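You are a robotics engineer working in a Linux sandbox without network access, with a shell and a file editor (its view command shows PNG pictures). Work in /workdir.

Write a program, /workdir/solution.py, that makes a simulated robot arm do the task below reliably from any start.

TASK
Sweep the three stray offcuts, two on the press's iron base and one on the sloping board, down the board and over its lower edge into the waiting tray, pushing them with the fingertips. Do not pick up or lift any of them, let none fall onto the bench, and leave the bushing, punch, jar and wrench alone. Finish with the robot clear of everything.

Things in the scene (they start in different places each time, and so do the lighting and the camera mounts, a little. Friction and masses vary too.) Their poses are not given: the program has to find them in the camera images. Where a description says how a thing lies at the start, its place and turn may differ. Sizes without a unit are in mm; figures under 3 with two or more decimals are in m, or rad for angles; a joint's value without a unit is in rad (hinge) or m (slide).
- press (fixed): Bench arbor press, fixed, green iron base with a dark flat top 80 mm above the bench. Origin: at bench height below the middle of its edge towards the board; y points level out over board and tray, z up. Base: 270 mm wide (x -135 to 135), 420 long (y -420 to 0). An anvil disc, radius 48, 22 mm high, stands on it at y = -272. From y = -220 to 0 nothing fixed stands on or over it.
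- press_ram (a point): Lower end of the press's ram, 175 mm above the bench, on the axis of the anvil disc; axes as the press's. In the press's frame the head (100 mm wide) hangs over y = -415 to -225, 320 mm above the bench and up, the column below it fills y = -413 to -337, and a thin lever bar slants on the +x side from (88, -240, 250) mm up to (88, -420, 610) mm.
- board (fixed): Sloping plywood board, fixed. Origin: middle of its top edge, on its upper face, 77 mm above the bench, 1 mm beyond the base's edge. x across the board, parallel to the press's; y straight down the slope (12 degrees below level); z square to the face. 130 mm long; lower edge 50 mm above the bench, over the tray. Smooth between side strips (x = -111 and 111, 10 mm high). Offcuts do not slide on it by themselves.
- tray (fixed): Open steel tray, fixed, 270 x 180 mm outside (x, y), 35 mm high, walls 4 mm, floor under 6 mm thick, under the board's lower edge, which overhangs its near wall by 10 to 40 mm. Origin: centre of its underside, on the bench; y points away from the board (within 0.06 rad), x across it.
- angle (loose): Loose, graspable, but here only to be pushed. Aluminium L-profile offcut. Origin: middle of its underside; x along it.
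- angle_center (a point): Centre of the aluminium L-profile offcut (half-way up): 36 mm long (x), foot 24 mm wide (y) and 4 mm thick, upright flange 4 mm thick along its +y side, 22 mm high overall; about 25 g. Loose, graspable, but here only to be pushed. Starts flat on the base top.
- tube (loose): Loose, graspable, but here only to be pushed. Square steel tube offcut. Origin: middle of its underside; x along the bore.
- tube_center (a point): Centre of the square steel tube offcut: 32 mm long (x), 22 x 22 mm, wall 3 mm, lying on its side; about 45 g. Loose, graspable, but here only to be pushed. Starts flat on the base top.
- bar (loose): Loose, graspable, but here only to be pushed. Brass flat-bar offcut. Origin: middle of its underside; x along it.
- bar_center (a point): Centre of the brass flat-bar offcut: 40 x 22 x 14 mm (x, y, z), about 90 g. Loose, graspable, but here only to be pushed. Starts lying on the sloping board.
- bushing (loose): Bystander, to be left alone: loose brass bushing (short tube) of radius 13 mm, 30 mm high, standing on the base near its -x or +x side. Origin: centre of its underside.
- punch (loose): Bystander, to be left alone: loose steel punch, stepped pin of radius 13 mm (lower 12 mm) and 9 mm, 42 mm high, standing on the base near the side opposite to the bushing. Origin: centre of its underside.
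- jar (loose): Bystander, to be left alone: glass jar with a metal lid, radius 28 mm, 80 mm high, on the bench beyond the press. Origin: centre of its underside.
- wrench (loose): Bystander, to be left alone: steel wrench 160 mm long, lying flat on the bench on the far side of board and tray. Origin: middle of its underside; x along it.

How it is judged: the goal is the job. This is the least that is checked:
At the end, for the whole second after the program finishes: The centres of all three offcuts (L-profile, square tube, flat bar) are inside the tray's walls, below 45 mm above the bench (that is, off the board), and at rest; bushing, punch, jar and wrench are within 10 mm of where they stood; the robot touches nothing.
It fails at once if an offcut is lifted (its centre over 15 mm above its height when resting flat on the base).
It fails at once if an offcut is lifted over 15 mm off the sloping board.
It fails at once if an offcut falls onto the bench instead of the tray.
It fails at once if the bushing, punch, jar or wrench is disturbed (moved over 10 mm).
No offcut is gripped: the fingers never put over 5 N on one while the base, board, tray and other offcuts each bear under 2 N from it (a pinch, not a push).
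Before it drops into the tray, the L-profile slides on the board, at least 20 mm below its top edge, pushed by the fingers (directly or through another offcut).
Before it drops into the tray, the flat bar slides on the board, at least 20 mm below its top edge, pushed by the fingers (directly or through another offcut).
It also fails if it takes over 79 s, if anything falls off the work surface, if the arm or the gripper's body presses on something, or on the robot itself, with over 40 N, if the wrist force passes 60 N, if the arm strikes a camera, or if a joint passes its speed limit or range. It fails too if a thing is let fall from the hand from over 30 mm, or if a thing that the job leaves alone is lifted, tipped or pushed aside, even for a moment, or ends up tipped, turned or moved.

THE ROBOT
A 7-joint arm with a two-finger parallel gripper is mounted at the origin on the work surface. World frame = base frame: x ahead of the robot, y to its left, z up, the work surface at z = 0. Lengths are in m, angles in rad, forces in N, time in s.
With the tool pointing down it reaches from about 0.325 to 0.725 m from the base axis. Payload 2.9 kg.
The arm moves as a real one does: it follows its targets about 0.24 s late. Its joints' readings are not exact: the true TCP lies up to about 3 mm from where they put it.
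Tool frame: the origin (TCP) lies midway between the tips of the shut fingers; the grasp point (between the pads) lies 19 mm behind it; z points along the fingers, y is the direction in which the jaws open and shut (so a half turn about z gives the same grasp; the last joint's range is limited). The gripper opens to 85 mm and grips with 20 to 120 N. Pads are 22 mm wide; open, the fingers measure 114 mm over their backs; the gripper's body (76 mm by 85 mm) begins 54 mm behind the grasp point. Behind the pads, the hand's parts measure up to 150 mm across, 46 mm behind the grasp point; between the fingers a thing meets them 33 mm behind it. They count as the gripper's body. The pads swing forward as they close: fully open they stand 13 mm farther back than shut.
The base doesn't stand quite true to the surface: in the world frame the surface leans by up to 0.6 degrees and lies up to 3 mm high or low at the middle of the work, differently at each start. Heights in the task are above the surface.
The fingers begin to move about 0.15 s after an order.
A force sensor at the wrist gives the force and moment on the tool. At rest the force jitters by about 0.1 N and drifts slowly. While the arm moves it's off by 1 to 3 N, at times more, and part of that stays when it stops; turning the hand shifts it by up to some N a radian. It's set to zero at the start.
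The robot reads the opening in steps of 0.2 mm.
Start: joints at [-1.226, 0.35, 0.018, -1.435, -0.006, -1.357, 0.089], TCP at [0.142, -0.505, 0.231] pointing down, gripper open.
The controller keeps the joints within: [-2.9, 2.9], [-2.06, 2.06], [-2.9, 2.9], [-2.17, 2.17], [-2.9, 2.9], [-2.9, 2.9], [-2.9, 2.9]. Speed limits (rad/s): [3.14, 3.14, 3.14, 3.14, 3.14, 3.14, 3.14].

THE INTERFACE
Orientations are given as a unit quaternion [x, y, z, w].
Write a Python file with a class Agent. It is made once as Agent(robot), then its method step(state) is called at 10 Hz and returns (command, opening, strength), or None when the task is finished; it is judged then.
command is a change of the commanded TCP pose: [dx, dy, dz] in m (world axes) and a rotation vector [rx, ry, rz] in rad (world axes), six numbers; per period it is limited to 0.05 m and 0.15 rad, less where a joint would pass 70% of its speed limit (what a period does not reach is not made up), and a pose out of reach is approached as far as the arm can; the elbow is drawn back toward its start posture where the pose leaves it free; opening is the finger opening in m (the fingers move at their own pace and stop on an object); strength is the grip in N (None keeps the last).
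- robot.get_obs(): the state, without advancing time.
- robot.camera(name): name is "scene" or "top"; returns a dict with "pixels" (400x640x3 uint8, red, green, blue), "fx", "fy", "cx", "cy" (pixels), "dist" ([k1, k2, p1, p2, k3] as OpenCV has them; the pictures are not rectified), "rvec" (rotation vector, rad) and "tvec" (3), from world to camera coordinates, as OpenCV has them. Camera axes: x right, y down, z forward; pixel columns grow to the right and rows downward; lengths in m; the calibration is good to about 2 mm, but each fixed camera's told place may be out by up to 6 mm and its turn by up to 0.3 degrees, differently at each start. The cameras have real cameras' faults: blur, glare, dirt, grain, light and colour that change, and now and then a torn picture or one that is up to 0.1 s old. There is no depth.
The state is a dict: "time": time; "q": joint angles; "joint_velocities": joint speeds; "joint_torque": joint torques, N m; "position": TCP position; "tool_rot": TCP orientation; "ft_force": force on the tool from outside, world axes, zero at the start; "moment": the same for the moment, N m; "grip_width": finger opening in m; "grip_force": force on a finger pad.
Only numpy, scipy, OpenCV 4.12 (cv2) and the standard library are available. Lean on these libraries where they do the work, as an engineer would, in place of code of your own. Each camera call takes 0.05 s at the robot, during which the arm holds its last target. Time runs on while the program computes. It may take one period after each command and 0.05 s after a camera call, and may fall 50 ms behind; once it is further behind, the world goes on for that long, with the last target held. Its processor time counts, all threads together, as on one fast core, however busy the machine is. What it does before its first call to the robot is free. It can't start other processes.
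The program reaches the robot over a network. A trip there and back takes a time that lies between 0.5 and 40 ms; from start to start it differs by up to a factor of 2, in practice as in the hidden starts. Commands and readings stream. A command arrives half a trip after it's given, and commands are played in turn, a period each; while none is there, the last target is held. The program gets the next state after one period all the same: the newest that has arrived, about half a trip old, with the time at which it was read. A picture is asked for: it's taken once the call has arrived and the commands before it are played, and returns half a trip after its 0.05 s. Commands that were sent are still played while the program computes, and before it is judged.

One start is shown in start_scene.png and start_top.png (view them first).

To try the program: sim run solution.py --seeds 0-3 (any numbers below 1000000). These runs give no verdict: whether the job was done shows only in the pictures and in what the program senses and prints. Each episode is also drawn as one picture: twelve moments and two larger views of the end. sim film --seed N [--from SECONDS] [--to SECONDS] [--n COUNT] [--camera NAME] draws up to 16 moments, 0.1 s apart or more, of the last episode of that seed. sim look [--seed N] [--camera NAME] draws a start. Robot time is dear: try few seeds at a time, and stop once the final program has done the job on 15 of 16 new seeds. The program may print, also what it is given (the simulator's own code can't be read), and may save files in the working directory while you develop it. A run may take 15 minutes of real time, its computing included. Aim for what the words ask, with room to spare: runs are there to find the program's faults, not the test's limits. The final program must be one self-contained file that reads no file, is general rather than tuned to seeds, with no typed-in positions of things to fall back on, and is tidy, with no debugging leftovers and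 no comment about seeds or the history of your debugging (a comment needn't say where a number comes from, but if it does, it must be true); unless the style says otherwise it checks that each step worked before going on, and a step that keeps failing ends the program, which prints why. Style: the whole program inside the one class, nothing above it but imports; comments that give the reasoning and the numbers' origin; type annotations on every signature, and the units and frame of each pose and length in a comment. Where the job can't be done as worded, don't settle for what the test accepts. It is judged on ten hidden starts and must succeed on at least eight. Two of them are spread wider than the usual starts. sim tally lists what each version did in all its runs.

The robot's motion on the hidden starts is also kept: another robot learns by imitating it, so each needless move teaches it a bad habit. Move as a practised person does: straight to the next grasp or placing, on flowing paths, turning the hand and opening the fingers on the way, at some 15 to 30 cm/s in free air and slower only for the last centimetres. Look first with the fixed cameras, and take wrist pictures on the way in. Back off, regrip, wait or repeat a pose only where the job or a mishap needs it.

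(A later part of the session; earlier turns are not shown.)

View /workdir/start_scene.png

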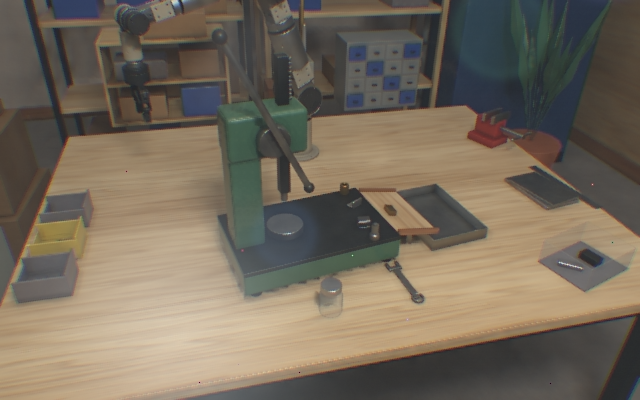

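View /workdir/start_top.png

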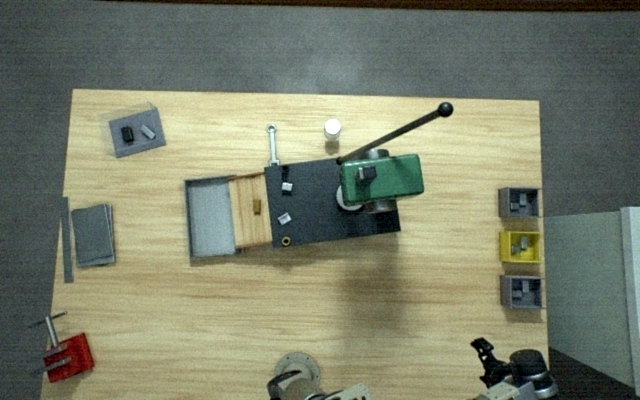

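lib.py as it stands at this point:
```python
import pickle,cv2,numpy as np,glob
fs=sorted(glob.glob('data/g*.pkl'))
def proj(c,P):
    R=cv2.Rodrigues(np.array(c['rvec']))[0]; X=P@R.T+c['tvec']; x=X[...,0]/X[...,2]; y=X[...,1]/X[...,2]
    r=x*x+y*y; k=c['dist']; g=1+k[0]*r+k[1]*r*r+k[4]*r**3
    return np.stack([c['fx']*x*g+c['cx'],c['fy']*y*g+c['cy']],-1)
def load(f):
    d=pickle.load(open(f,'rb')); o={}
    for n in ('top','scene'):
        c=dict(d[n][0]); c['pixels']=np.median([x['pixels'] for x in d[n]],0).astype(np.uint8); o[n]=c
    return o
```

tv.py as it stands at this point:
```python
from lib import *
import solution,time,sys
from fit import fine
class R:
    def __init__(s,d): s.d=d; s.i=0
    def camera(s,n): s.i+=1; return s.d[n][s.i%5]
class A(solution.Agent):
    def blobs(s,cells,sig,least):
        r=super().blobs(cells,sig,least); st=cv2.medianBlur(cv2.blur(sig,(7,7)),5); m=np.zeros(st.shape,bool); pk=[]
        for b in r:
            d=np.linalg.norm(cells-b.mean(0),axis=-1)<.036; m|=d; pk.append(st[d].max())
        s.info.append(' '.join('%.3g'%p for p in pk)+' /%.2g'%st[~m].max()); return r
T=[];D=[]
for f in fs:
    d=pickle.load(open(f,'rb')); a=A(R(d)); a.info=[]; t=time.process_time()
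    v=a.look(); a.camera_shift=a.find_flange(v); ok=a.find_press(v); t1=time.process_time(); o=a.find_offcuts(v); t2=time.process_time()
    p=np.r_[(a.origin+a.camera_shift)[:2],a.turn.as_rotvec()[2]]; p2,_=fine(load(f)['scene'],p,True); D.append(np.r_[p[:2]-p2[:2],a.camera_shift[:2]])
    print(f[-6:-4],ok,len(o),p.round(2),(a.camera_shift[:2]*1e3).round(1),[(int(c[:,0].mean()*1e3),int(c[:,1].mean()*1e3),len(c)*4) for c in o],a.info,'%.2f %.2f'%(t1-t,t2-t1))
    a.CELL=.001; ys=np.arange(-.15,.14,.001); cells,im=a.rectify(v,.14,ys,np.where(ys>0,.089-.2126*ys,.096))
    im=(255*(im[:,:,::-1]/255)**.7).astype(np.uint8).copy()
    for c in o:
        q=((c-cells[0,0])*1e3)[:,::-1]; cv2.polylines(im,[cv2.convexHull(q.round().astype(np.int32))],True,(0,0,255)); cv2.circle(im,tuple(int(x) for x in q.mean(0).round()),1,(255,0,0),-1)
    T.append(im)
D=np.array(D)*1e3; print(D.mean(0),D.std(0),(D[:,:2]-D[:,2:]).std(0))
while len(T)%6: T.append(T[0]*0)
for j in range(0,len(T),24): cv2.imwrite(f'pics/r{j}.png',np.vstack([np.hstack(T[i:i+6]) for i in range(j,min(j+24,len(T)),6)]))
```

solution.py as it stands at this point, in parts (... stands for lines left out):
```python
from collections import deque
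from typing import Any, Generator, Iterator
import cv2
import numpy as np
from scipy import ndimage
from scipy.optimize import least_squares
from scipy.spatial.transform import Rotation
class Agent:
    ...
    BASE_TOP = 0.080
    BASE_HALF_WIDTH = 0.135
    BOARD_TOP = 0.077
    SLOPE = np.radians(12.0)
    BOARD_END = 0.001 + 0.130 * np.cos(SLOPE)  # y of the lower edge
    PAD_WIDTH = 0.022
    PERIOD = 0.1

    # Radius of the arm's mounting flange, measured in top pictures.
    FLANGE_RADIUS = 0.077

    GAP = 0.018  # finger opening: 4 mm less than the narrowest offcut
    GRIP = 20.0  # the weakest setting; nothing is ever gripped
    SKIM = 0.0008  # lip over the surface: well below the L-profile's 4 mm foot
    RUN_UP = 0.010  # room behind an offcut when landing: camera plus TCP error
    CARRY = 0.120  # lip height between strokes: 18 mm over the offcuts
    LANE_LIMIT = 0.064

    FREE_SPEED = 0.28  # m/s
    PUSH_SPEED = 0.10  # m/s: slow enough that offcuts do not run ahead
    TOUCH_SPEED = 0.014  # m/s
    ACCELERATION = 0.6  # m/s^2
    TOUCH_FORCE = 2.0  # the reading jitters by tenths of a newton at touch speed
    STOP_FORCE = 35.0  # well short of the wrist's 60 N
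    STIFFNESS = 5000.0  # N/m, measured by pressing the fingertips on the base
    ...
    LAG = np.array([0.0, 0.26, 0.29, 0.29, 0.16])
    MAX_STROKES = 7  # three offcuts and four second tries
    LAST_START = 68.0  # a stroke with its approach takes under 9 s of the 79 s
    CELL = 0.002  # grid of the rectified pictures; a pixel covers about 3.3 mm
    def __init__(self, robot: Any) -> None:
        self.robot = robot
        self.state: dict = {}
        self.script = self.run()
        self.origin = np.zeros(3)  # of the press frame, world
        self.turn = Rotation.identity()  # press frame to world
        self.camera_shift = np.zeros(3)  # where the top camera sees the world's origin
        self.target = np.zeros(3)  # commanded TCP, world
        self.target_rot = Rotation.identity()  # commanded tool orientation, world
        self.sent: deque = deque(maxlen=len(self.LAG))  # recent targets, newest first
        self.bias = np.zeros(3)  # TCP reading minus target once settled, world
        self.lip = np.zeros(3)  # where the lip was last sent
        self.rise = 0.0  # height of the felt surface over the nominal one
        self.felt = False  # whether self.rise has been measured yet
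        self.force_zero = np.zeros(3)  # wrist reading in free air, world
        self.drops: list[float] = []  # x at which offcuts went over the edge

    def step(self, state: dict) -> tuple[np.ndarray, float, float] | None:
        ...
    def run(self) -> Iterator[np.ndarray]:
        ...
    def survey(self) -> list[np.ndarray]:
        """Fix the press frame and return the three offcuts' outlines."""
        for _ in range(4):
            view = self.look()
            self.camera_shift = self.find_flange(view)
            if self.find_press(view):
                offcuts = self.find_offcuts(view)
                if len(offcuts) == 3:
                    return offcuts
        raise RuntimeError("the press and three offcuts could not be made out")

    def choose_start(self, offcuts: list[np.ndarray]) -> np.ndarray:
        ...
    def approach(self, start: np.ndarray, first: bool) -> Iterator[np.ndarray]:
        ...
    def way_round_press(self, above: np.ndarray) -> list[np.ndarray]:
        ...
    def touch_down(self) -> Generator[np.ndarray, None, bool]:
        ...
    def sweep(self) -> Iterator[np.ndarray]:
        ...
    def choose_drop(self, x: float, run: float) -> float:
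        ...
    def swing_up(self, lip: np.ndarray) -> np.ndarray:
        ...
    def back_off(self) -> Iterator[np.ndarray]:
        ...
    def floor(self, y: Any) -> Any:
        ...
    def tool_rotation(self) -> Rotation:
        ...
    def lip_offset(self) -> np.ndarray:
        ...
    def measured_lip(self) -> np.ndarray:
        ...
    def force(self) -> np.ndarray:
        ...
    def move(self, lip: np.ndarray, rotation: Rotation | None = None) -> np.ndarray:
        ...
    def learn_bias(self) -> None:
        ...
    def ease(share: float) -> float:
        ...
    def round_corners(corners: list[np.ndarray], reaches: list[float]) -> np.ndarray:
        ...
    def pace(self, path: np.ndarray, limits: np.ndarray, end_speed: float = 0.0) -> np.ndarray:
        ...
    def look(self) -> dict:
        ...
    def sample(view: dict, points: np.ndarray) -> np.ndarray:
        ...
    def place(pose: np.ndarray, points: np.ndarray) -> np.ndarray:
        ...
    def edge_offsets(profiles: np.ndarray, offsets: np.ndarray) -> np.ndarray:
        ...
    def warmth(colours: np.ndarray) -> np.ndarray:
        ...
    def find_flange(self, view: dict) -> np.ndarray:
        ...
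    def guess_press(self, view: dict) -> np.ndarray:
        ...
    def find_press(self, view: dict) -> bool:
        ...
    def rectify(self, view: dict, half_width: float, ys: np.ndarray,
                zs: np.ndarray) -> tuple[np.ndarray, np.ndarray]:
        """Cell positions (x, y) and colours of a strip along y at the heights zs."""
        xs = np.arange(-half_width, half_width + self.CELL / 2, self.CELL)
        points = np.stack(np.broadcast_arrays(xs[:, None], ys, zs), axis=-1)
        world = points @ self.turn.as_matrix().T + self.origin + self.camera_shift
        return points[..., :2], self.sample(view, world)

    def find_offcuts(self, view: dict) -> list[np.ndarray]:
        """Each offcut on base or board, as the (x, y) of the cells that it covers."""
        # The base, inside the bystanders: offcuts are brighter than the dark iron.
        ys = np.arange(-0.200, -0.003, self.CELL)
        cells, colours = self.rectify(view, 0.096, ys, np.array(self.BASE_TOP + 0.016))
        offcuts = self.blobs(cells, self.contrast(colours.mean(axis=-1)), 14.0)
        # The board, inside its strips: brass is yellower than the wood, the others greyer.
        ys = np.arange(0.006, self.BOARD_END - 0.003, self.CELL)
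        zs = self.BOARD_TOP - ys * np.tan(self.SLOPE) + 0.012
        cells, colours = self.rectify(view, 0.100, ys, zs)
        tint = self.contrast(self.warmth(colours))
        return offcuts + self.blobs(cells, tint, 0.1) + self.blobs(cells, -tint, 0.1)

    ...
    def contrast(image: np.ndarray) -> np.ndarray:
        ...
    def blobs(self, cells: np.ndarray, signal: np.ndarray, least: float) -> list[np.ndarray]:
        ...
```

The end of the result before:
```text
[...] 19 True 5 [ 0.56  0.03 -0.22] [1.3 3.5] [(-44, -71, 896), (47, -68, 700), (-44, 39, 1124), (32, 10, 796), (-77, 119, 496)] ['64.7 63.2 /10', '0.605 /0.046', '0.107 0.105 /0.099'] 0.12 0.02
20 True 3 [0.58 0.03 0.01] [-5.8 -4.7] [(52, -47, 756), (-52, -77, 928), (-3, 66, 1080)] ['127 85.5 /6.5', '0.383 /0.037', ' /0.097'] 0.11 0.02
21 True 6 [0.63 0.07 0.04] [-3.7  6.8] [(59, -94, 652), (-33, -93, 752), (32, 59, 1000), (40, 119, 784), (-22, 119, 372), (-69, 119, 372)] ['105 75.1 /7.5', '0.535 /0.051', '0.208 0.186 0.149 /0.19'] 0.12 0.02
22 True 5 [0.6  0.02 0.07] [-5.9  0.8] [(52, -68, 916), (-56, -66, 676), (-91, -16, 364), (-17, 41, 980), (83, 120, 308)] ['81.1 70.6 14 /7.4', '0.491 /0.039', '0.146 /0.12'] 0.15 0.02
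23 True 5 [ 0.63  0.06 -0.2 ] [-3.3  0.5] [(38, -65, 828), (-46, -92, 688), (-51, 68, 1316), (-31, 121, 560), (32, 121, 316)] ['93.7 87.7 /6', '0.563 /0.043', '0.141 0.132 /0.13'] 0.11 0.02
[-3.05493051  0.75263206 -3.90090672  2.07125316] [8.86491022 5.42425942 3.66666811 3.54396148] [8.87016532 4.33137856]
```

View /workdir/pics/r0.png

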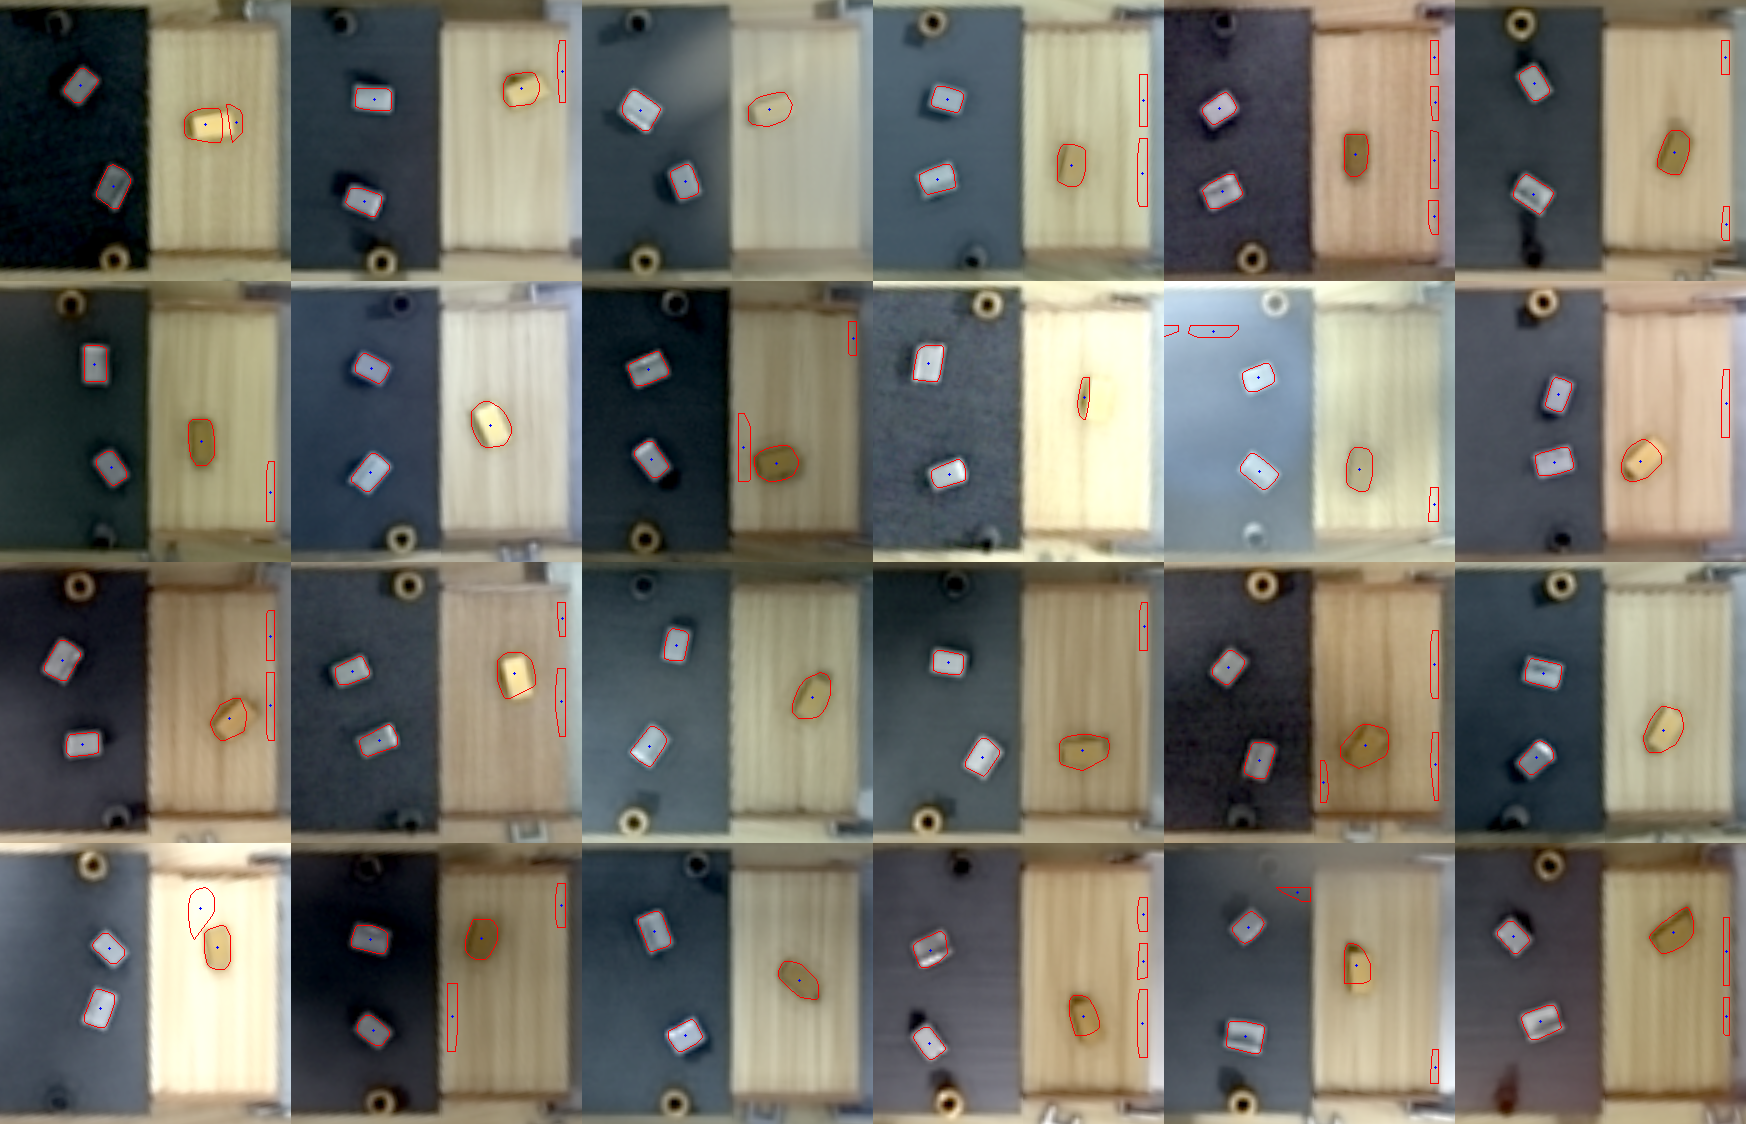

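```bash
cd /workdir; cat > v4.py <<'E'
from lib import *
import solution
from scipy import ndimage
A=solution.Agent(None)
turns=np.radians(np.arange(-85.,61,2.5)); rays=np.c_[np.cos(turns),np.sin(turns),0*turns]; T=[];out=[]
for f in fs:
    v=load(f)['top']; v['pixels']=v['pixels'].astype(np.float32); off=np.arange(.05,.1,.0005)
    P=rays[:,None]*off[None,:,None]+[0,0,.005]
    im=A.sample(v,P); res=[]
    gr=ndimage.gaussian_filter1d(np.log(im+10),2,axis=1,order=1)
    feats={'Gabs':abs(gr[...,1]),'Gpos':gr[...,1],'Rpos':gr[...,0],'warm':gr[...,0]-gr[...,2]}
    for k,g in feats.items():
        S=np.stack(np.meshgrid(np.arange(-.012,.0121,.0005),np.arange(-.012,.0121,.0005),indexing='ij'),-1).reshape(-1,2); best=(-9,)
        for r in np.arange(.072,.082,.0005) if 0 else [.076]:
            idx=((r+S@rays[:,:2].T-.05)/.0005).round().astype(int).clip(0,len(off)-1); sc=g[np.arange(len(rays)),idx]; sc=(np.sign(sc)*np.sqrt(abs(sc))).mean(1)
            if sc.max()>best[0]: best=(sc.max(),*S[sc.argmax()]*1e3)
        res+=best[1:]
    out.append(res); print(f[-6:-4],np.round(res,1))
    T.append(cv2.resize((255*(im[:,:,::-1]/255)**.7).astype(np.uint8),None,fx=2.5,fy=4))
out=np.array(out); print(out.mean(0).round(1),out.std(0).round(1))
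cv2.imwrite('pics/r.png',np.vstack([np.hstack(T[i:i+6]) for i in range(0,24,6)]))
E
python3 v4.py
```

View /workdir/pics/r.png

```text
00 [10.5 -1.  12.   0.5 11.5  1.   5.5  2.5]
01 [-0.5 -2.5 11.5 -6.  10.  -6.   2.  -2.5]
02 [ 5.5 -0.5  9.   3.5  8.5  3.5  2.5  5. ]
03 [-2.   7.5 -2.   7.5 -2.   7.5 -7.5  9. ]
04 [ 2.5 -5.5  2.5 -5.5  2.  -5.  -4.5 -4. ]
05 [-1.  -2.5  6.5 -5.   6.5 -5.  -0.5 -3. ]
06 [-0.5  2.5 -0.5  2.5 -1.   2.5 -7.5  2.5]
07 [-2.   4.   5.   2.5  5.   2.5  1.   3.5]
08 [-2. -1.  6. -2.  6. -3. -1. -1.]
09 [10.5  4.  10.5  4.  10.5  4.   4.5  5.5]
10 [-4.5  4.5 -2.5  1.  -2.5  1.  -4.   0. ]
11 [ 3.   1.   3.   1.   3.   1.  -3.5  3. ]
12 [6.5 2.  7.5 3.  7.5 3.  0.5 4. ]
13 [7.5 3.  7.5 3.  7.5 3.  1.5 4.5]
14 [-4.5  3.   4.5  1.   4.   1.  -2.5  2.5]
15 [-3.   2.   6.  -0.5  5.  -0.5 -2.   2. ]
16 [ 2.  -6.   2.  -6.   1.  -6.  -5.5 -4. ]
17 [-9.   6.5 -1.   4.  -2.   4.  -7.5  6.5]
18 [ 7.   2.5  7.   2.5  6.5  2.5 -1.5  5. ]
19 [ 3.  3. 11.  2. 11.  2.  4.  3.]
20 [ 0.5 -8.5  3.5 -5.5  3.  -5.5 -2.5 -5. ]
21 [ 5.5  7.5  5.5  7.5  5.   7.5 -2.5  8. ]
22 [ 3.5 -1.   3.5 -1.   3.  -1.  -3.5  1. ]
23 [ 5.5 -1.5  5.5 -1.5  5.  -1.5 -1.5 -0.5]
[ 1.8  1.   5.1  0.5  4.8  0.5 -1.5  2. ] [4.8 4.  4.  3.9 4.  3.9 3.6 3.7]
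```

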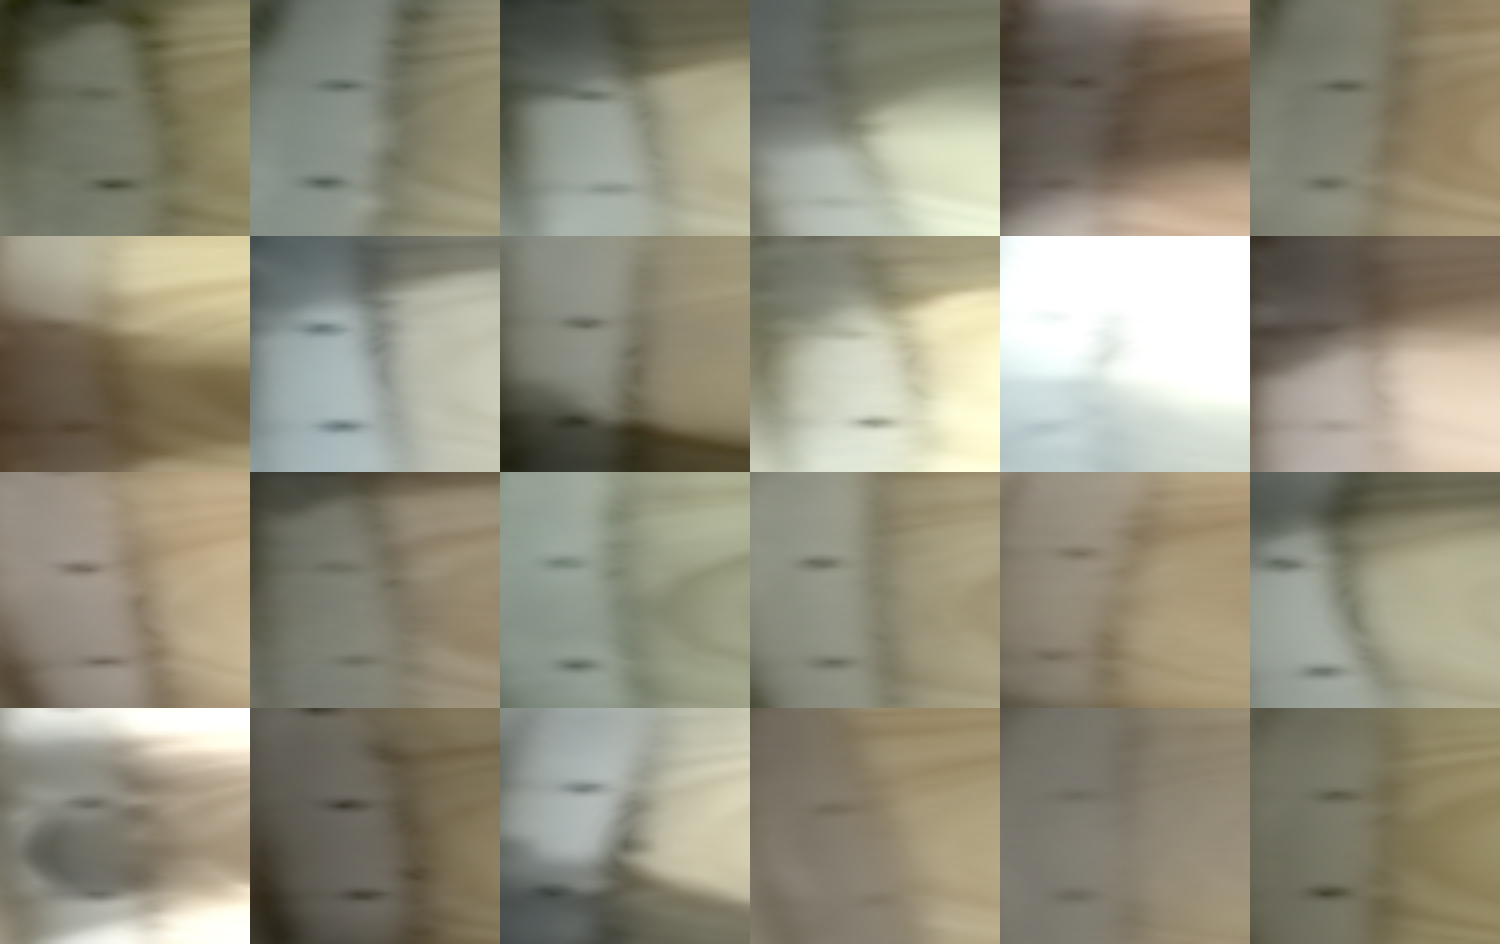

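```bash
cd /workdir; python3 - <<'E'
s=open('solution.py').read()
s=s.replace("FLANGE_RADIUS = 0.077","FLANGE_RADIUS = 0.0735").replace("RUN_UP = 0.010  # room behind an offcut when landing: camera plus TCP error","RUN_UP = 0.014  # room behind an offcut: 5 mm for the fingers' lean, 9 mm for error")
i=s.index("    def find_offcuts(")
s=s[:i]+'''    def signals(self, view: dict) -> list[tuple[np.ndarray, np.ndarray]]:
        """Cell positions (x, y) and a map of what stands out there, for three cues.

        They are: brighter than the dark base; yellower than the board (brass);
        greyer than the board (steel or aluminium). Each is taken at about the
        height of the faces that show, and stays inside bystanders and strips.
        """
        ys = np.arange(-0.200, -0.003, self.CELL)
        base, colours = self.rectify(view, 0.096, ys, np.array(self.BASE_TOP + 0.016))
        bright = self.contrast(colours.mean(axis=-1))
        ys = np.arange(0.006, self.BOARD_END - 0.003, self.CELL)
        zs = self.BOARD_TOP - ys * np.tan(self.SLOPE) + 0.010
        board, colours = self.rectify(view, 0.100, ys, zs)
        tint = self.warmth(colours)
        # The grain, and the colour that bleeds in at both ends, run across the board.
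        tint = self.contrast(tint - np.median(tint, axis=0))
        return [(base, bright), (board, tint), (board, -tint)]

    @staticmethod
    def contrast(image: np.ndarray) -> np.ndarray:
        """An image less its median over 78 mm, in which an offcut is a small minority."""
        coarse = ndimage.median_filter(cv2.blur(image, (3, 3))[::3, ::3], 13, mode="mirror")
        return image - cv2.resize(coarse, image.shape[::-1])

    def patches(self, cells: np.ndarray, signal: np.ndarray) -> list[tuple[float, np.ndarray]]:
        """The three best offcut-sized rectangles: (mean signal, mask of cells), best first."""
        def rectangle(offsets: np.ndarray, yaw: float) -> np.ndarray:
            # 38 x 23 mm is within 3 mm a side of each of the three offcuts.
            along, across = (offsets @ [np.cos(yaw), np.sin(yaw)],
                             offsets @ [-np.sin(yaw), np.cos(yaw)])
            inside = np.minimum(0.019 - np.abs(along), 0.0115 - np.abs(across))
            return np.clip(inside / self.CELL + 0.5, 0.0, 1.0)

        offsets = (np.indices((25, 25)).transpose(1, 2, 0) - 12) * self.CELL
        yaws = np.radians(np.arange(0.0, 180.0, 15.0))
        kernels = [rectangle(offsets, yaw) for yaw in yaws]
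        # The root keeps one glinting face from outweighing the rest of an offcut.
        level = np.sign(signal) * np.sqrt(np.abs(signal))
        scores = np.array([cv2.filter2D(level, -1, k / k.sum(), borderType=cv2.BORDER_CONSTANT)
                           for k in kernels])
        found = []
        for _ in range(3):
            turn, *peak = np.unravel_index(scores.argmax(), scores.shape)
            offsets = cells - cells[tuple(peak)]
            mask = rectangle(offsets, yaws[turn]) >= 0.5
            found.append((float(max(scores.max(), 0.0) ** 2), mask))
            scores[:, np.linalg.norm(offsets, axis=-1) < 0.030] = 0.0
        return found

    def first_offcuts(self, view: dict) -> list[np.ndarray]:
        """The two offcuts on the base and the bar on the board; empty if any is in doubt.

        Also notes, for later looks, how strongly they show in this light and what
        else shows (glare, dirt on the lens). An offcut is the (x, y) of its cells.
        """
        offcuts, self.cues = [], []
        for (cells, signal), count in zip(self.signals(view), (2, 1, 0)):
            found = self.patches(cells, signal)
            if count:
                strength = found[count - 1][0]
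                if strength < 1.5 * found[count][0]:
                    return []
            clutter = np.maximum(cv2.blur(signal, (5, 5)), 0.0)
            for _, mask in found[:count]:
                offcuts.append(cells[mask])
                clutter[ndimage.binary_dilation(mask, iterations=6)] = 0.0
            # Grey metal differs from the wood about as much as brass does, the other way.
            self.cues.append((0.4 * strength, clutter))
        return offcuts

    def find_offcuts(self, view: dict) -> list[np.ndarray]:
        """Each offcut now on base or board, as the (x, y) of its cells."""
        return [cells[mask]
                for (cells, signal), (least, clutter) in zip(self.signals(view), self.cues)
                for strength, mask in self.patches(cells, signal - clutter) if strength > least]
'''
s=s.replace('''            if self.find_press(view):
                offcuts = self.find_offcuts(view)
                if len(offcuts) == 3:
                    return offcuts
''','''            if self.find_press(view) and (offcuts := self.first_offcuts(view)):
                return offcuts
''')
s=s.replace('''        self.drops: list[float] = []''','''        self.cues: list[tuple[float, np.ndarray]] = []  # per cue: threshold, clutter map
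        self.drops: list[float] = []''')
open('solution.py','w').write(s)
t=open('tv.py').read()
i=t.index("    def blobs"); j=t.index("T=[];D")
t=t[:i]+'''    def patches(s,c,g):
        r=super().patches(c,g); s.info.append(' '.join('%.3g'%round(x[0],3) for x in r)); return r
'''+t[j:]
t=t.replace("o=a.find_offcuts(v)","o=a.first_offcuts(v)").replace(",len(c)*4","")
open('tv.py','w').write(t)
E
python3 tv.py
```

View /workdir/pics/r0.png

```text
00 True 3 [ 0.6  -0.07 -0.21] [6.4 2.3] [(-53, -69), (46, -35), (-17, 54)] ['54.7 49.1 3.07', '0.261 0.107 0.036', '0.01 0.009 0.009'] 0.24 0.18
01 True 3 [ 0.61 -0.05  0.04] [ 3.1 -2.6] [(-41, -67), (60, -77), (-53, 79)] ['92.7 77 4.73', '0.301 0.065 0.034', '0.017 0.008 0.008'] 0.09 0.18
02 True 3 [ 0.62 -0.03 -0.06] [3.5 4.5] [(-29, -91), (42, -47), (-29, 33)] ['101 59.1 9.12', '0.114 0.024 0.017', '0.012 0.012 0.01'] 0.08 0.18
03 True 3 [ 0.58 -0.03  0.22] [-6.   7.9] [(40, -85), (-41, -75), (24, 48)] ['74.2 51.3 2.03', '0.228 0.029 0.025', '0.023 0.02 0.019'] 0.09 0.19
04 True 3 [ 0.46  0.06 -0.06] [-2.9 -4.4] [(-31, -93), (52, -91), (12, 41)] ['88 84.9 3.87', '0.461 0.05 0.029', '0.015 0.013 0.012'] 0.08 0.19
05 True 3 [0.5  0.08 0.07] [ 1.2 -3.2] [(54, -71), (-55, -71), (12, 68)] ['75.3 63.6 4.03', '0.453 0.086 0.061', '0.014 0.014 0.011'] 0.09 0.19
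06 True 3 [0.61 0.01 0.06] [-6.   3.1] [(-57, -55), (46, -37), (18, 52)] ['72.6 45.3 2.43', '0.469 0.067 0.036', '0.013 0.011 0.007'] 0.09 0.19
07 True 3 [ 0.52 -0.04 -0.11] [2.  2.8] [(52, -69), (-51, -69), (6, 46)] ['98.6 56.9 5.78', '0.214 0.037 0.032', '0.018 0.014 0.009'] 0.12 0.20
08 True 3 [0.55 0.08 0.14] [-0.  -2.2] [(38, -79), (-51, -83), (42, 41)] ['79.5 78.3 2.62', '0.464 0.084 0.042', '0.018 0.018 0.01'] 0.08 0.18
09 True 3 [ 0.61 -0.    0.14] [5.4 4.4] [(-57, -93), (52, -75), (-17, 74)] ['118 101 4.74', '0.149 0.056 0.026', '0.034 0.02 0.02'] 0.13 0.18
10 True 3 [ 0.49 -0.02 -0.23] [0. 0.] [(50, -55), (-43, -55), (46, 46)] ['68.7 55.6 9.72', '0.086 0.007 0.005', '0.008 0.007 0.007'] 0.08 0.18
11 True 3 [ 0.47  0.01 -0.02] [-2.5  2. ] [(40, -51), (-25, -45), (38, 34)] ['87.7 61.7 5.56', '0.271 0.088 0.046', '0.02 0.008 0.007'] 0.08 0.18
12 True 3 [ 0.6   0.04 -0.16] [1.7 3.4] [(-41, -87), (42, -67), (16, 78)] ['82 73.3 3.07', '0.309 0.069 0.03', '0.018 0.013 0.01'] 0.08 0.19
13 True 3 [ 0.64  0.01 -0.12] [3.1 4.4] [(-29, -89), (38, -61), (-23, 76)] ['64.5 64.3 3.84', '0.216 0.058 0.029', '0.037 0.031 0.013'] 0.08 0.19
14 True 3 [0.5  0.06 0.19] [-0.8  2.2] [(44, -81), (-55, -55), (-5, 78)] ['83.4 62.3 4.69', '0.269 0.045 0.03', '0.016 0.01 0.007'] 0.08 0.18
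15 True 3 [0.55 0.04 0.06] [-0.9  0.9] [(54, -41), (-39, -75), (46, 58)] ['103 80.8 5.5', '0.301 0.073 0.056', '0.015 0.015 0.012'] 0.08 0.18
16 True 3 [ 0.61  0.01 -0.08] [-4.5 -4.8] [(58, -55), (-35, -85), (44, 46)] ['66.4 64.7 3.2', '0.416 0.109 0.079', '0.032 0.02 0.017'] 0.08 0.18
17 True 3 [ 0.59 -0.03 -0.21] [-6.8  5.8] [(-29, -61), (56, -69), (30, 54)] ['82.6 69.3 3.96', '0.291 0.073 0.026', '0.009 0.007 0.007'] 0.08 0.17
18 True 3 [ 0.48 -0.02 -0.21] [0.8 3.4] [(26, -49), (-33, -39), (-35, 66)] ['99.4 72.2 5.75', '0.364 0.046 0.026', '0.031 0.024 0.017'] 0.10 0.18
19 True 3 [ 0.56  0.03 -0.22] [5.4 2.8] [(-43, -69), (48, -67), (-43, 39)] ['55.9 42.3 3.94', '0.486 0.063 0.059', '0.042 0.011 0.007'] 0.10 0.18
20 True 3 [0.58 0.03 0.01] [-1.9 -5.8] [(52, -47), (-51, -77), (-3, 66)] ['91.1 72.9 4.33', '0.32 0.046 0.046', '0.031 0.026 0.006'] 0.10 0.18
21 True 3 [0.63 0.07 0.04] [-0.1  6.3] [(60, -93), (-33, -89), (32, 60)] ['64.1 46.5 4.79', '0.407 0.121 0.057', '0.027 0.019 0.014'] 0.13 0.18
22 True 3 [0.6  0.02 0.07] [-1.8 -0.1] [(54, -69), (-55, -65), (-17, 41)] ['60.5 46.1 4.6', '0.407 0.118 0.057', '0.021 0.018 0.015'] 0.34 0.18
23 True 3 [ 0.63  0.06 -0.2 ] [ 0.4 -0.9] [(38, -63), (-45, -91), (-49, 66)] ['66.3 57.4 3.22', '0.486 0.102 0.059', '0.018 0.015 0.011'] 0.10 0.18
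[-3.05493051  0.75263206 -0.05217118  1.34589988] [8.86491022 5.42425942 3.54953143 3.61157384] [8.80969084 4.33340492]
```

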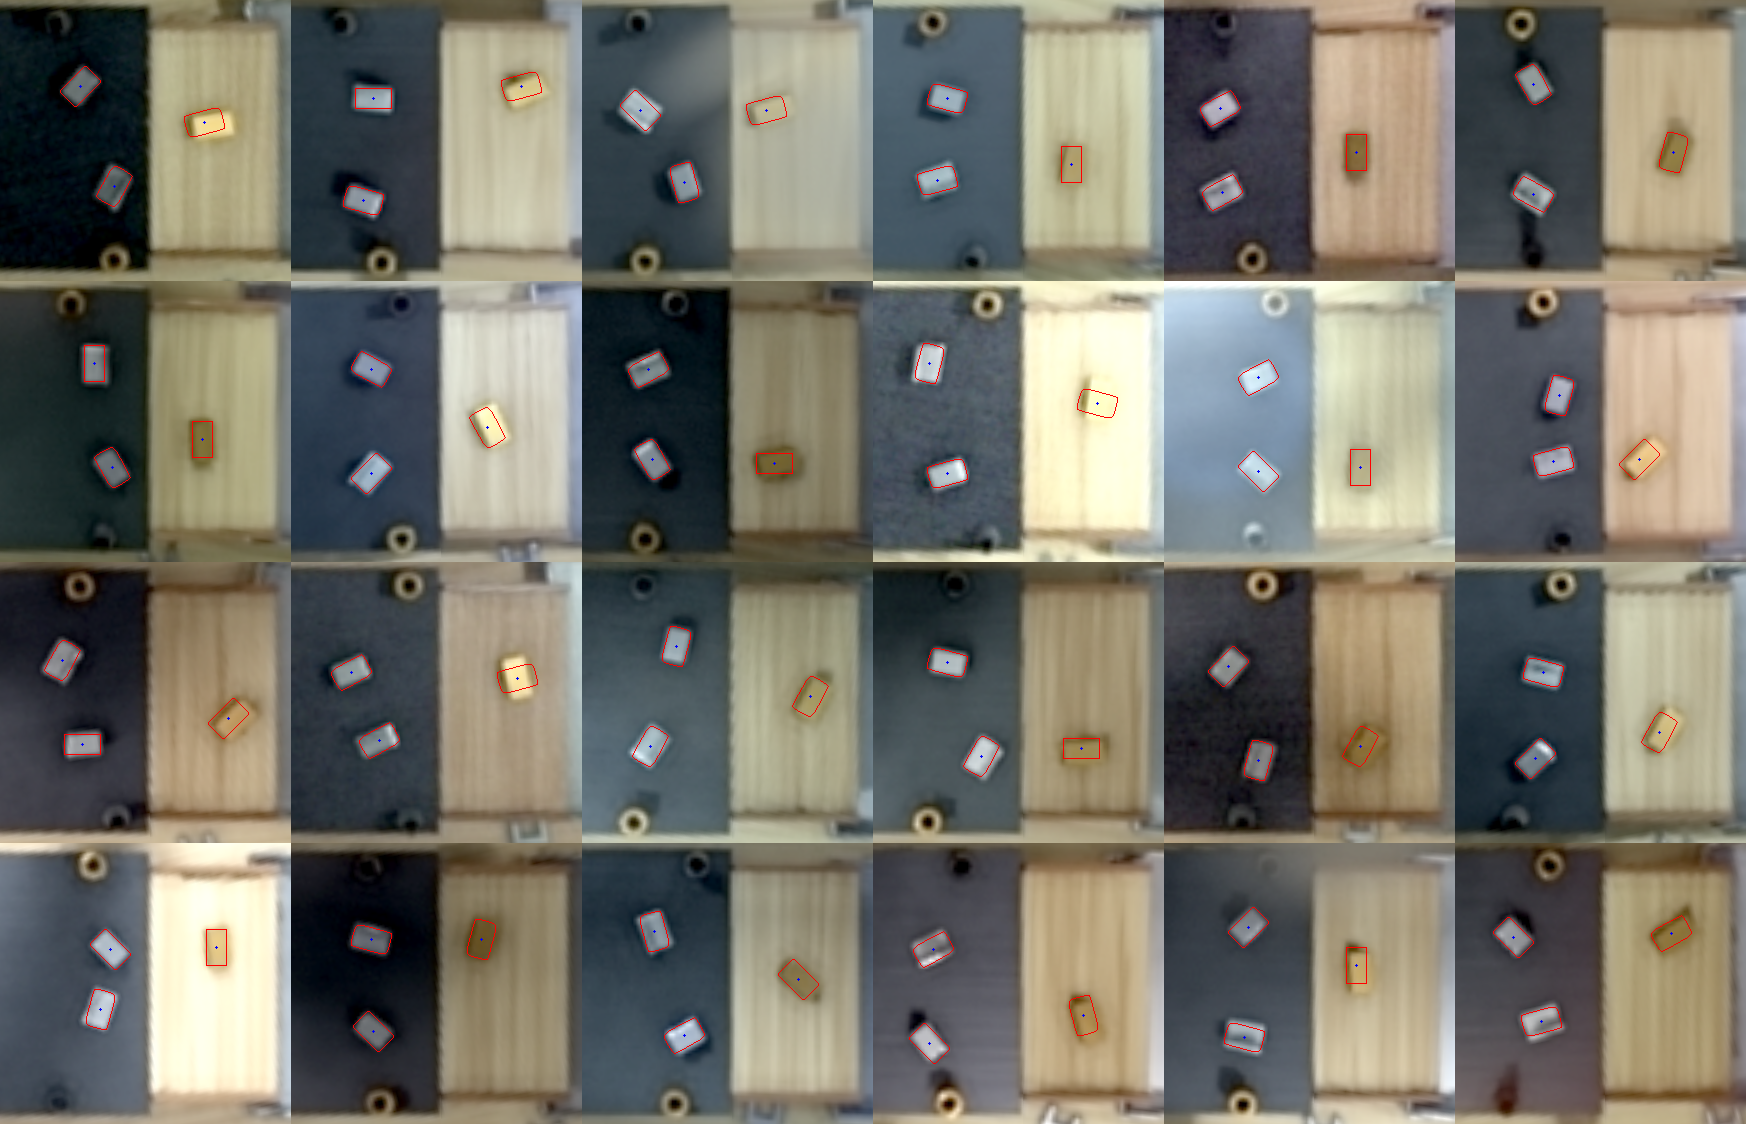

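```bash
cd /workdir; python3 - <<'E'
s=open('solution.py').read()
i=s.index("    def patches("); j=s.index("    def first_offcuts")
s=s[:i]+'''    def patches(self, cells: np.ndarray, signal: np.ndarray) -> list[tuple[float, np.ndarray]]:
        """The three best offcut-sized rectangles: (mean signal, mask of cells), best first."""
        def rectangle(offsets: np.ndarray, yaw: float) -> np.ndarray:
            # 42 x 26 mm: the largest offcut, with a little for blur and for side faces.
            along = offsets @ [np.cos(yaw), np.sin(yaw)]
            across = offsets @ [-np.sin(yaw), np.cos(yaw)]
            inside = np.minimum(0.021 - np.abs(along), 0.013 - np.abs(across))
            return np.clip(inside / self.CELL + 0.5, 0.0, 1.0).astype(np.float32)

        window = (np.indices((25, 25)).transpose(1, 2, 0) - 12) * self.CELL
        yaws = np.radians(np.arange(0.0, 180.0, 15.0))
        kernels = [rectangle(window, yaw) for yaw in yaws]
        # The root keeps one glinting face from outweighing the rest of an offcut.
        level = np.pad(np.sign(signal) * np.sqrt(np.abs(signal)), 12)
        scores = np.array([cv2.matchTemplate(level, k / k.sum(), cv2.TM_CCORR) for k in kernels])
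        found = []
        for _ in range(3):
            turn, *peak = np.unravel_index(scores.argmax(), scores.shape)
            offsets = cells - cells[tuple(peak)]
            mask = rectangle(offsets, yaws[turn]) > 0.9
            found.append((float(max(scores.max(), 0.0) ** 2), mask))
            scores[:, np.linalg.norm(offsets, axis=-1) < 0.042] = 0.0
        return found

'''+s[j:]
open('solution.py','w').write(s)
E
python3 tv.py | cut -c1-200
cat > dev_tail.py <<'E'


import pickle, os, time as _t
_Base = Agent
class Agent(_Base):
    def __init__(s, r):
        super().__init__(r); s.L=[]; s.V=[]; s.ph=''; s.id=None
    def look(s):
        v=super().look(); s.V.append((dict(s.state),{**v,'pixels':v['pixels'].astype(np.uint8)})); return v
    def choose_start(s,o):
        r=super().choose_start(o); print('t=%.1f'%s.state['time'],[(c.mean(0)*1e3).round().tolist() for c in o],'start',(r*1e3).round()); return r
    def approach(s,*a,**k): s.ph='app'; return super().approach(*a,**k)
    def touch_down(s): s.ph='touch'; return super().touch_down()
    def sweep(s): s.ph='sweep'; return super().sweep()
    def step(s,st):
        c=super().step(st)
        s.L.append(dict(st=st,ph=s.ph,lip=s.lip.copy(),m=s.measured_lip(),bias=s.bias.copy(),rise=s.rise,f=s.force(),c=c))
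        if c is None:
            name='%d_%d'%(s.origin[0]*1e4,abs(s.origin[1])*1e4); print('log',name,'press',s.origin.round(3),s.turn.as_rotvec()[2].round(2))
            pickle.dump(dict(L=s.L,V=s.V,origin=s.origin,yaw=s.turn.as_rotvec()[2],shift=s.camera_shift,end=[s.robot.camera(n) for n in('top','scene')]),open('logs/r%s.pkl'%name,'wb'))
        return c
E
cat solution.py dev_tail.py > dev.py; sim run dev.py --seeds 0-1
```

```text
00 True 3 [ 0.6  -0.07 -0.21] [6.4 2.3] [(46, -35), (-53, -69), (-17, 54)] ['42.7 39.7 1.12', '0.241 0.034 0.009', '0.009 0.008 0.007'] 0.10 0.03
01 True 3 [ 0.61 -0.05  0.04] [ 3.1 -2.6] [(-41, -67), (60, -77), (-51, 80)] ['75.8 55.5 1.2', '0.277 0.011 0.005', '0.014 0.007 0.007'] 0.10 0.02
02 True 3 [ 0.62 -0.03 -0.06] [3.5 4.5] [(-29, -91), (42, -47), (-29, 36)] ['86.5 40.9 8.86', '0.105 0.022 0.016', '0.011 0.01 0.009'] 0.12 0.03
03 True 3 [ 0.58 -0.03  0.22] [-6.   7.9] [(40, -85), (-41, -73), (24, 47)] ['59.1 33 1.99', '0.212 0.011 0.007', '0.021 0.018 0.017'] 0.09 0.02
04 True 3 [ 0.46  0.06 -0.06] [-2.9 -4.4] [(52, -91), (-31, -93), (14, 41)] ['70.8 61.7 3.64', '0.411 0.012 0.011', '0.013 0.011 0.007'] 0.08 0.02
05 True 3 [0.5  0.08 0.07] [ 1.2 -3.2] [(54, -71), (-55, -69), (12, 70)] ['63.9 43.2 3.23', '0.417 0.021 0.018', '0.013 0.011 0.01'] 0.09 0.02
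06 True 3 [0.61 0.01 0.06] [-6.   3.1] [(-57, -55), (48, -37), (20, 52)] ['59.9 30.7 2.13', '0.433 0.007 0.004', '0.012 0.01 0.005'] 0.09 0.02
07 True 3 [ 0.52 -0.04 -0.11] [2.  2.8] [(52, -69), (-51, -67), (6, 48)] ['82.2 39 1.48', '0.201 0.013 0.009', '0.014 0.013 0.008'] 0.09 0.02
08 True 3 [0.55 0.08 0.14] [-0.  -2.2] [(-51, -83), (38, -79), (42, 44)] ['65.8 60.5 1.97', '0.441 0.008 0.006', '0.015 0.012 0.009'] 0.09 0.03
09 True 3 [ 0.61 -0.    0.14] [5.4 4.4] [(-57, -93), (54, -75), (-17, 74)] ['100 73.2 1.79', '0.137 0.02 0.016', '0.03 0.018 0.011'] 0.17 0.02
10 True 3 [ 0.49 -0.02 -0.23] [0. 0.] [(50, -55), (-43, -53), (48, 46)] ['55.2 38.3 8.35', '0.079 0.005 0.003', '0.007 0.007 0.006'] 0.09 0.02
11 True 3 [ 0.47  0.01 -0.02] [-2.5  2. ] [(40, -51), (-27, -45), (38, 33)] ['72.1 39.5 2.75', '0.255 0.021 0.013', '0.018 0.006 0.006'] 0.08 0.02
12 True 3 [ 0.6   0.04 -0.16] [1.7 3.4] [(-41, -87), (42, -67), (16, 79)] ['70.5 50.6 2.83', '0.292 0.013 0.01', '0.017 0.011 0.007'] 0.09 0.02
13 True 3 [ 0.64  0.01 -0.12] [3.1 4.4] [(40, -63), (-29, -89), (-25, 76)] ['51 44.1 1.6', '0.195 0.025 0.017', '0.034 0.027 0.011'] 0.09 0.03
14 True 3 [0.5  0.06 0.19] [-0.8  2.2] [(44, -81), (-57, -55), (-5, 80)] ['68 41.5 3.81', '0.252 0.017 0.007', '0.012 0.009 0.005'] 0.09 0.02
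15 True 3 [0.55 0.04 0.06] [-0.9  0.9] [(54, -39), (-39, -75), (48, 58)] ['83.5 55.9 4.46', '0.285 0.013 0.008', '0.015 0.013 0.008'] 0.09 0.02
16 True 3 [ 0.61  0.01 -0.08] [-4.5 -4.8] [(58, -55), (-33, -85), (44, 48)] ['54.6 45.3 2.29', '0.388 0.026 0.018', '0.03 0.016 0.013'] 0.08 0.02
17 True 3 [ 0.59 -0.03 -0.21] [-6.8  5.8] [(-29, -61), (56, -69), (30, 56)] ['67.3 49.8 1.28', '0.274 0.01 0.008', '0.008 0.007 0.006'] 0.09 0.02
18 True 3 [ 0.48 -0.02 -0.21] [0.8 3.4] [(26, -49), (-35, -41), (-35, 66)] ['81.4 48.7 4.22', '0.334 0.013 0.013', '0.027 0.016 0.013'] 0.09 0.02
19 True 3 [ 0.56  0.03 -0.22] [5.4 2.8] [(-43, -69), (48, -67), (-43, 40)] ['46.4 27.9 3.2', '0.446 0.008 0.006', '0.03 0.009 0.006'] 0.08 0.02
20 True 3 [0.58 0.03 0.01] [-1.9 -5.8] [(52, -45), (-51, -77), (-3, 66)] ['65.6 60.8 2.3', '0.289 0.009 0.008', '0.03 0.005 0.005'] 0.08 0.02
21 True 3 [0.63 0.07 0.04] [-0.1  6.3] [(62, -93), (-33, -91), (34, 60)] ['40.9 37.9 4.29', '0.375 0.03 0.01', '0.025 0.017 0.007'] 0.11 0.02
22 True 3 [0.6  0.02 0.07] [-1.8 -0.1] [(54, -69), (-57, -65), (-15, 41)] ['53.1 31.3 3.42', '0.377 0.02 0.014', '0.015 0.015 0.013'] 0.11 0.02
23 True 3 [ 0.63  0.06 -0.2 ] [ 0.4 -0.9] [(38, -63), (-45, -91), (-49, 68)] ['55.7 37.6 3.09', '0.46 0.017 0.015', '0.017 0.011 0.01'] 0.10 0.02
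[-3.05493051  0.75263206 -0.05217118  1.34589988] [8.86491022 5.42425942 3.54953143 3.61157384] [8.80969084 4.33340492]
seed 0: ran (32.27 s, 0.08 s of it while the program computed)
  peaks (forces smoothed over 0.04 s; joint_speed as a share of its limit): {'wrist_N': 43.03, 'joint_speed': 0.45}
  printed:
    t=0.0 [[-30.0, -92.0], [42.0, -48.0], [-30.0, 36.0]] start [-30.   0.]
    The stroke met a jam; lifting off.
    Stroke 1 cleared nothing; 3 still to sweep.
    t=6.1 [[-30.0, -92.0], [42.0, -48.0], [-30.0, 36.0]] start [-30.   0.]
    The stroke met a jam; lifting off.
    Stroke 2 cleared nothing; 3 still to sweep.
    t=10.3 [[-30.0, -92.0], [42.0, -48.0], [-30.0, 38.0]] start [-30.   2.]
    The stroke met a jam; lifting off.
    Stroke 3 cleared nothing; 3 still to sweep.
    t=14.4 [[-30.0, -92.0], [42.0, -48.0], [-30.0, 36.0]] start [-30.   0.]
    The stroke met a jam; lifting off.
    Stroke 4 cleared nothing; 3 still to sweep.
    t=18.5 [[-30.0, -92.0], [42.0, -48.0], [-30.0, 36.0]] start [-30.   0.]
    The stroke met a jam; lifting off.
    Stroke 5 cleared nothing; 3 still to sweep.
    t=22.6 [[-30.0, -92.0], [42.0, -48.0], [-30.0, 36.0]] start [-30.   0.]
    The stroke met a jam; lifting off.
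    Stroke 6 cleared nothing; 3 still to sweep.
    t=26.6 [[-30.0, -92.0], [42.0, -48.0], [-30.0, 36.0]] start [-30.   0.]
    The stroke met a jam; lifting off.
    Stroke 7 cleared nothing; 3 still to sweep.
    Stopped: 3 offcut(s) left, and out of tries or time
    log 6195_316 press [ 0.62  -0.032  0.   ] -0.06
seed 1: ran (19.97 s, 0.13 s of it while the program computed)
  peaks (forces smoothed over 0.04 s; joint_speed as a share of its limit): {'wrist_N': 34.16, 'joint_speed': 0.53}
  printed:
    t=0.0 [[40.0, -86.0], [-42.0, -74.0], [24.0, 48.0]] start [24. 22.]
    t=6.7 [[40.0, -86.0], [-42.0, -78.0]] start [ -42. -114.]
    t=12.3 [[40.0, -86.0]] start [  40. -122.]
    Done: base and board are clear.
    log 5854_386 press [ 0.585 -0.039  0.   ] 0.22
seed 0 drawn, picture: /workdir/pics/film_27_0.png
seed 1 drawn, picture: /workdir/pics/film_27_1.png
2 run
```

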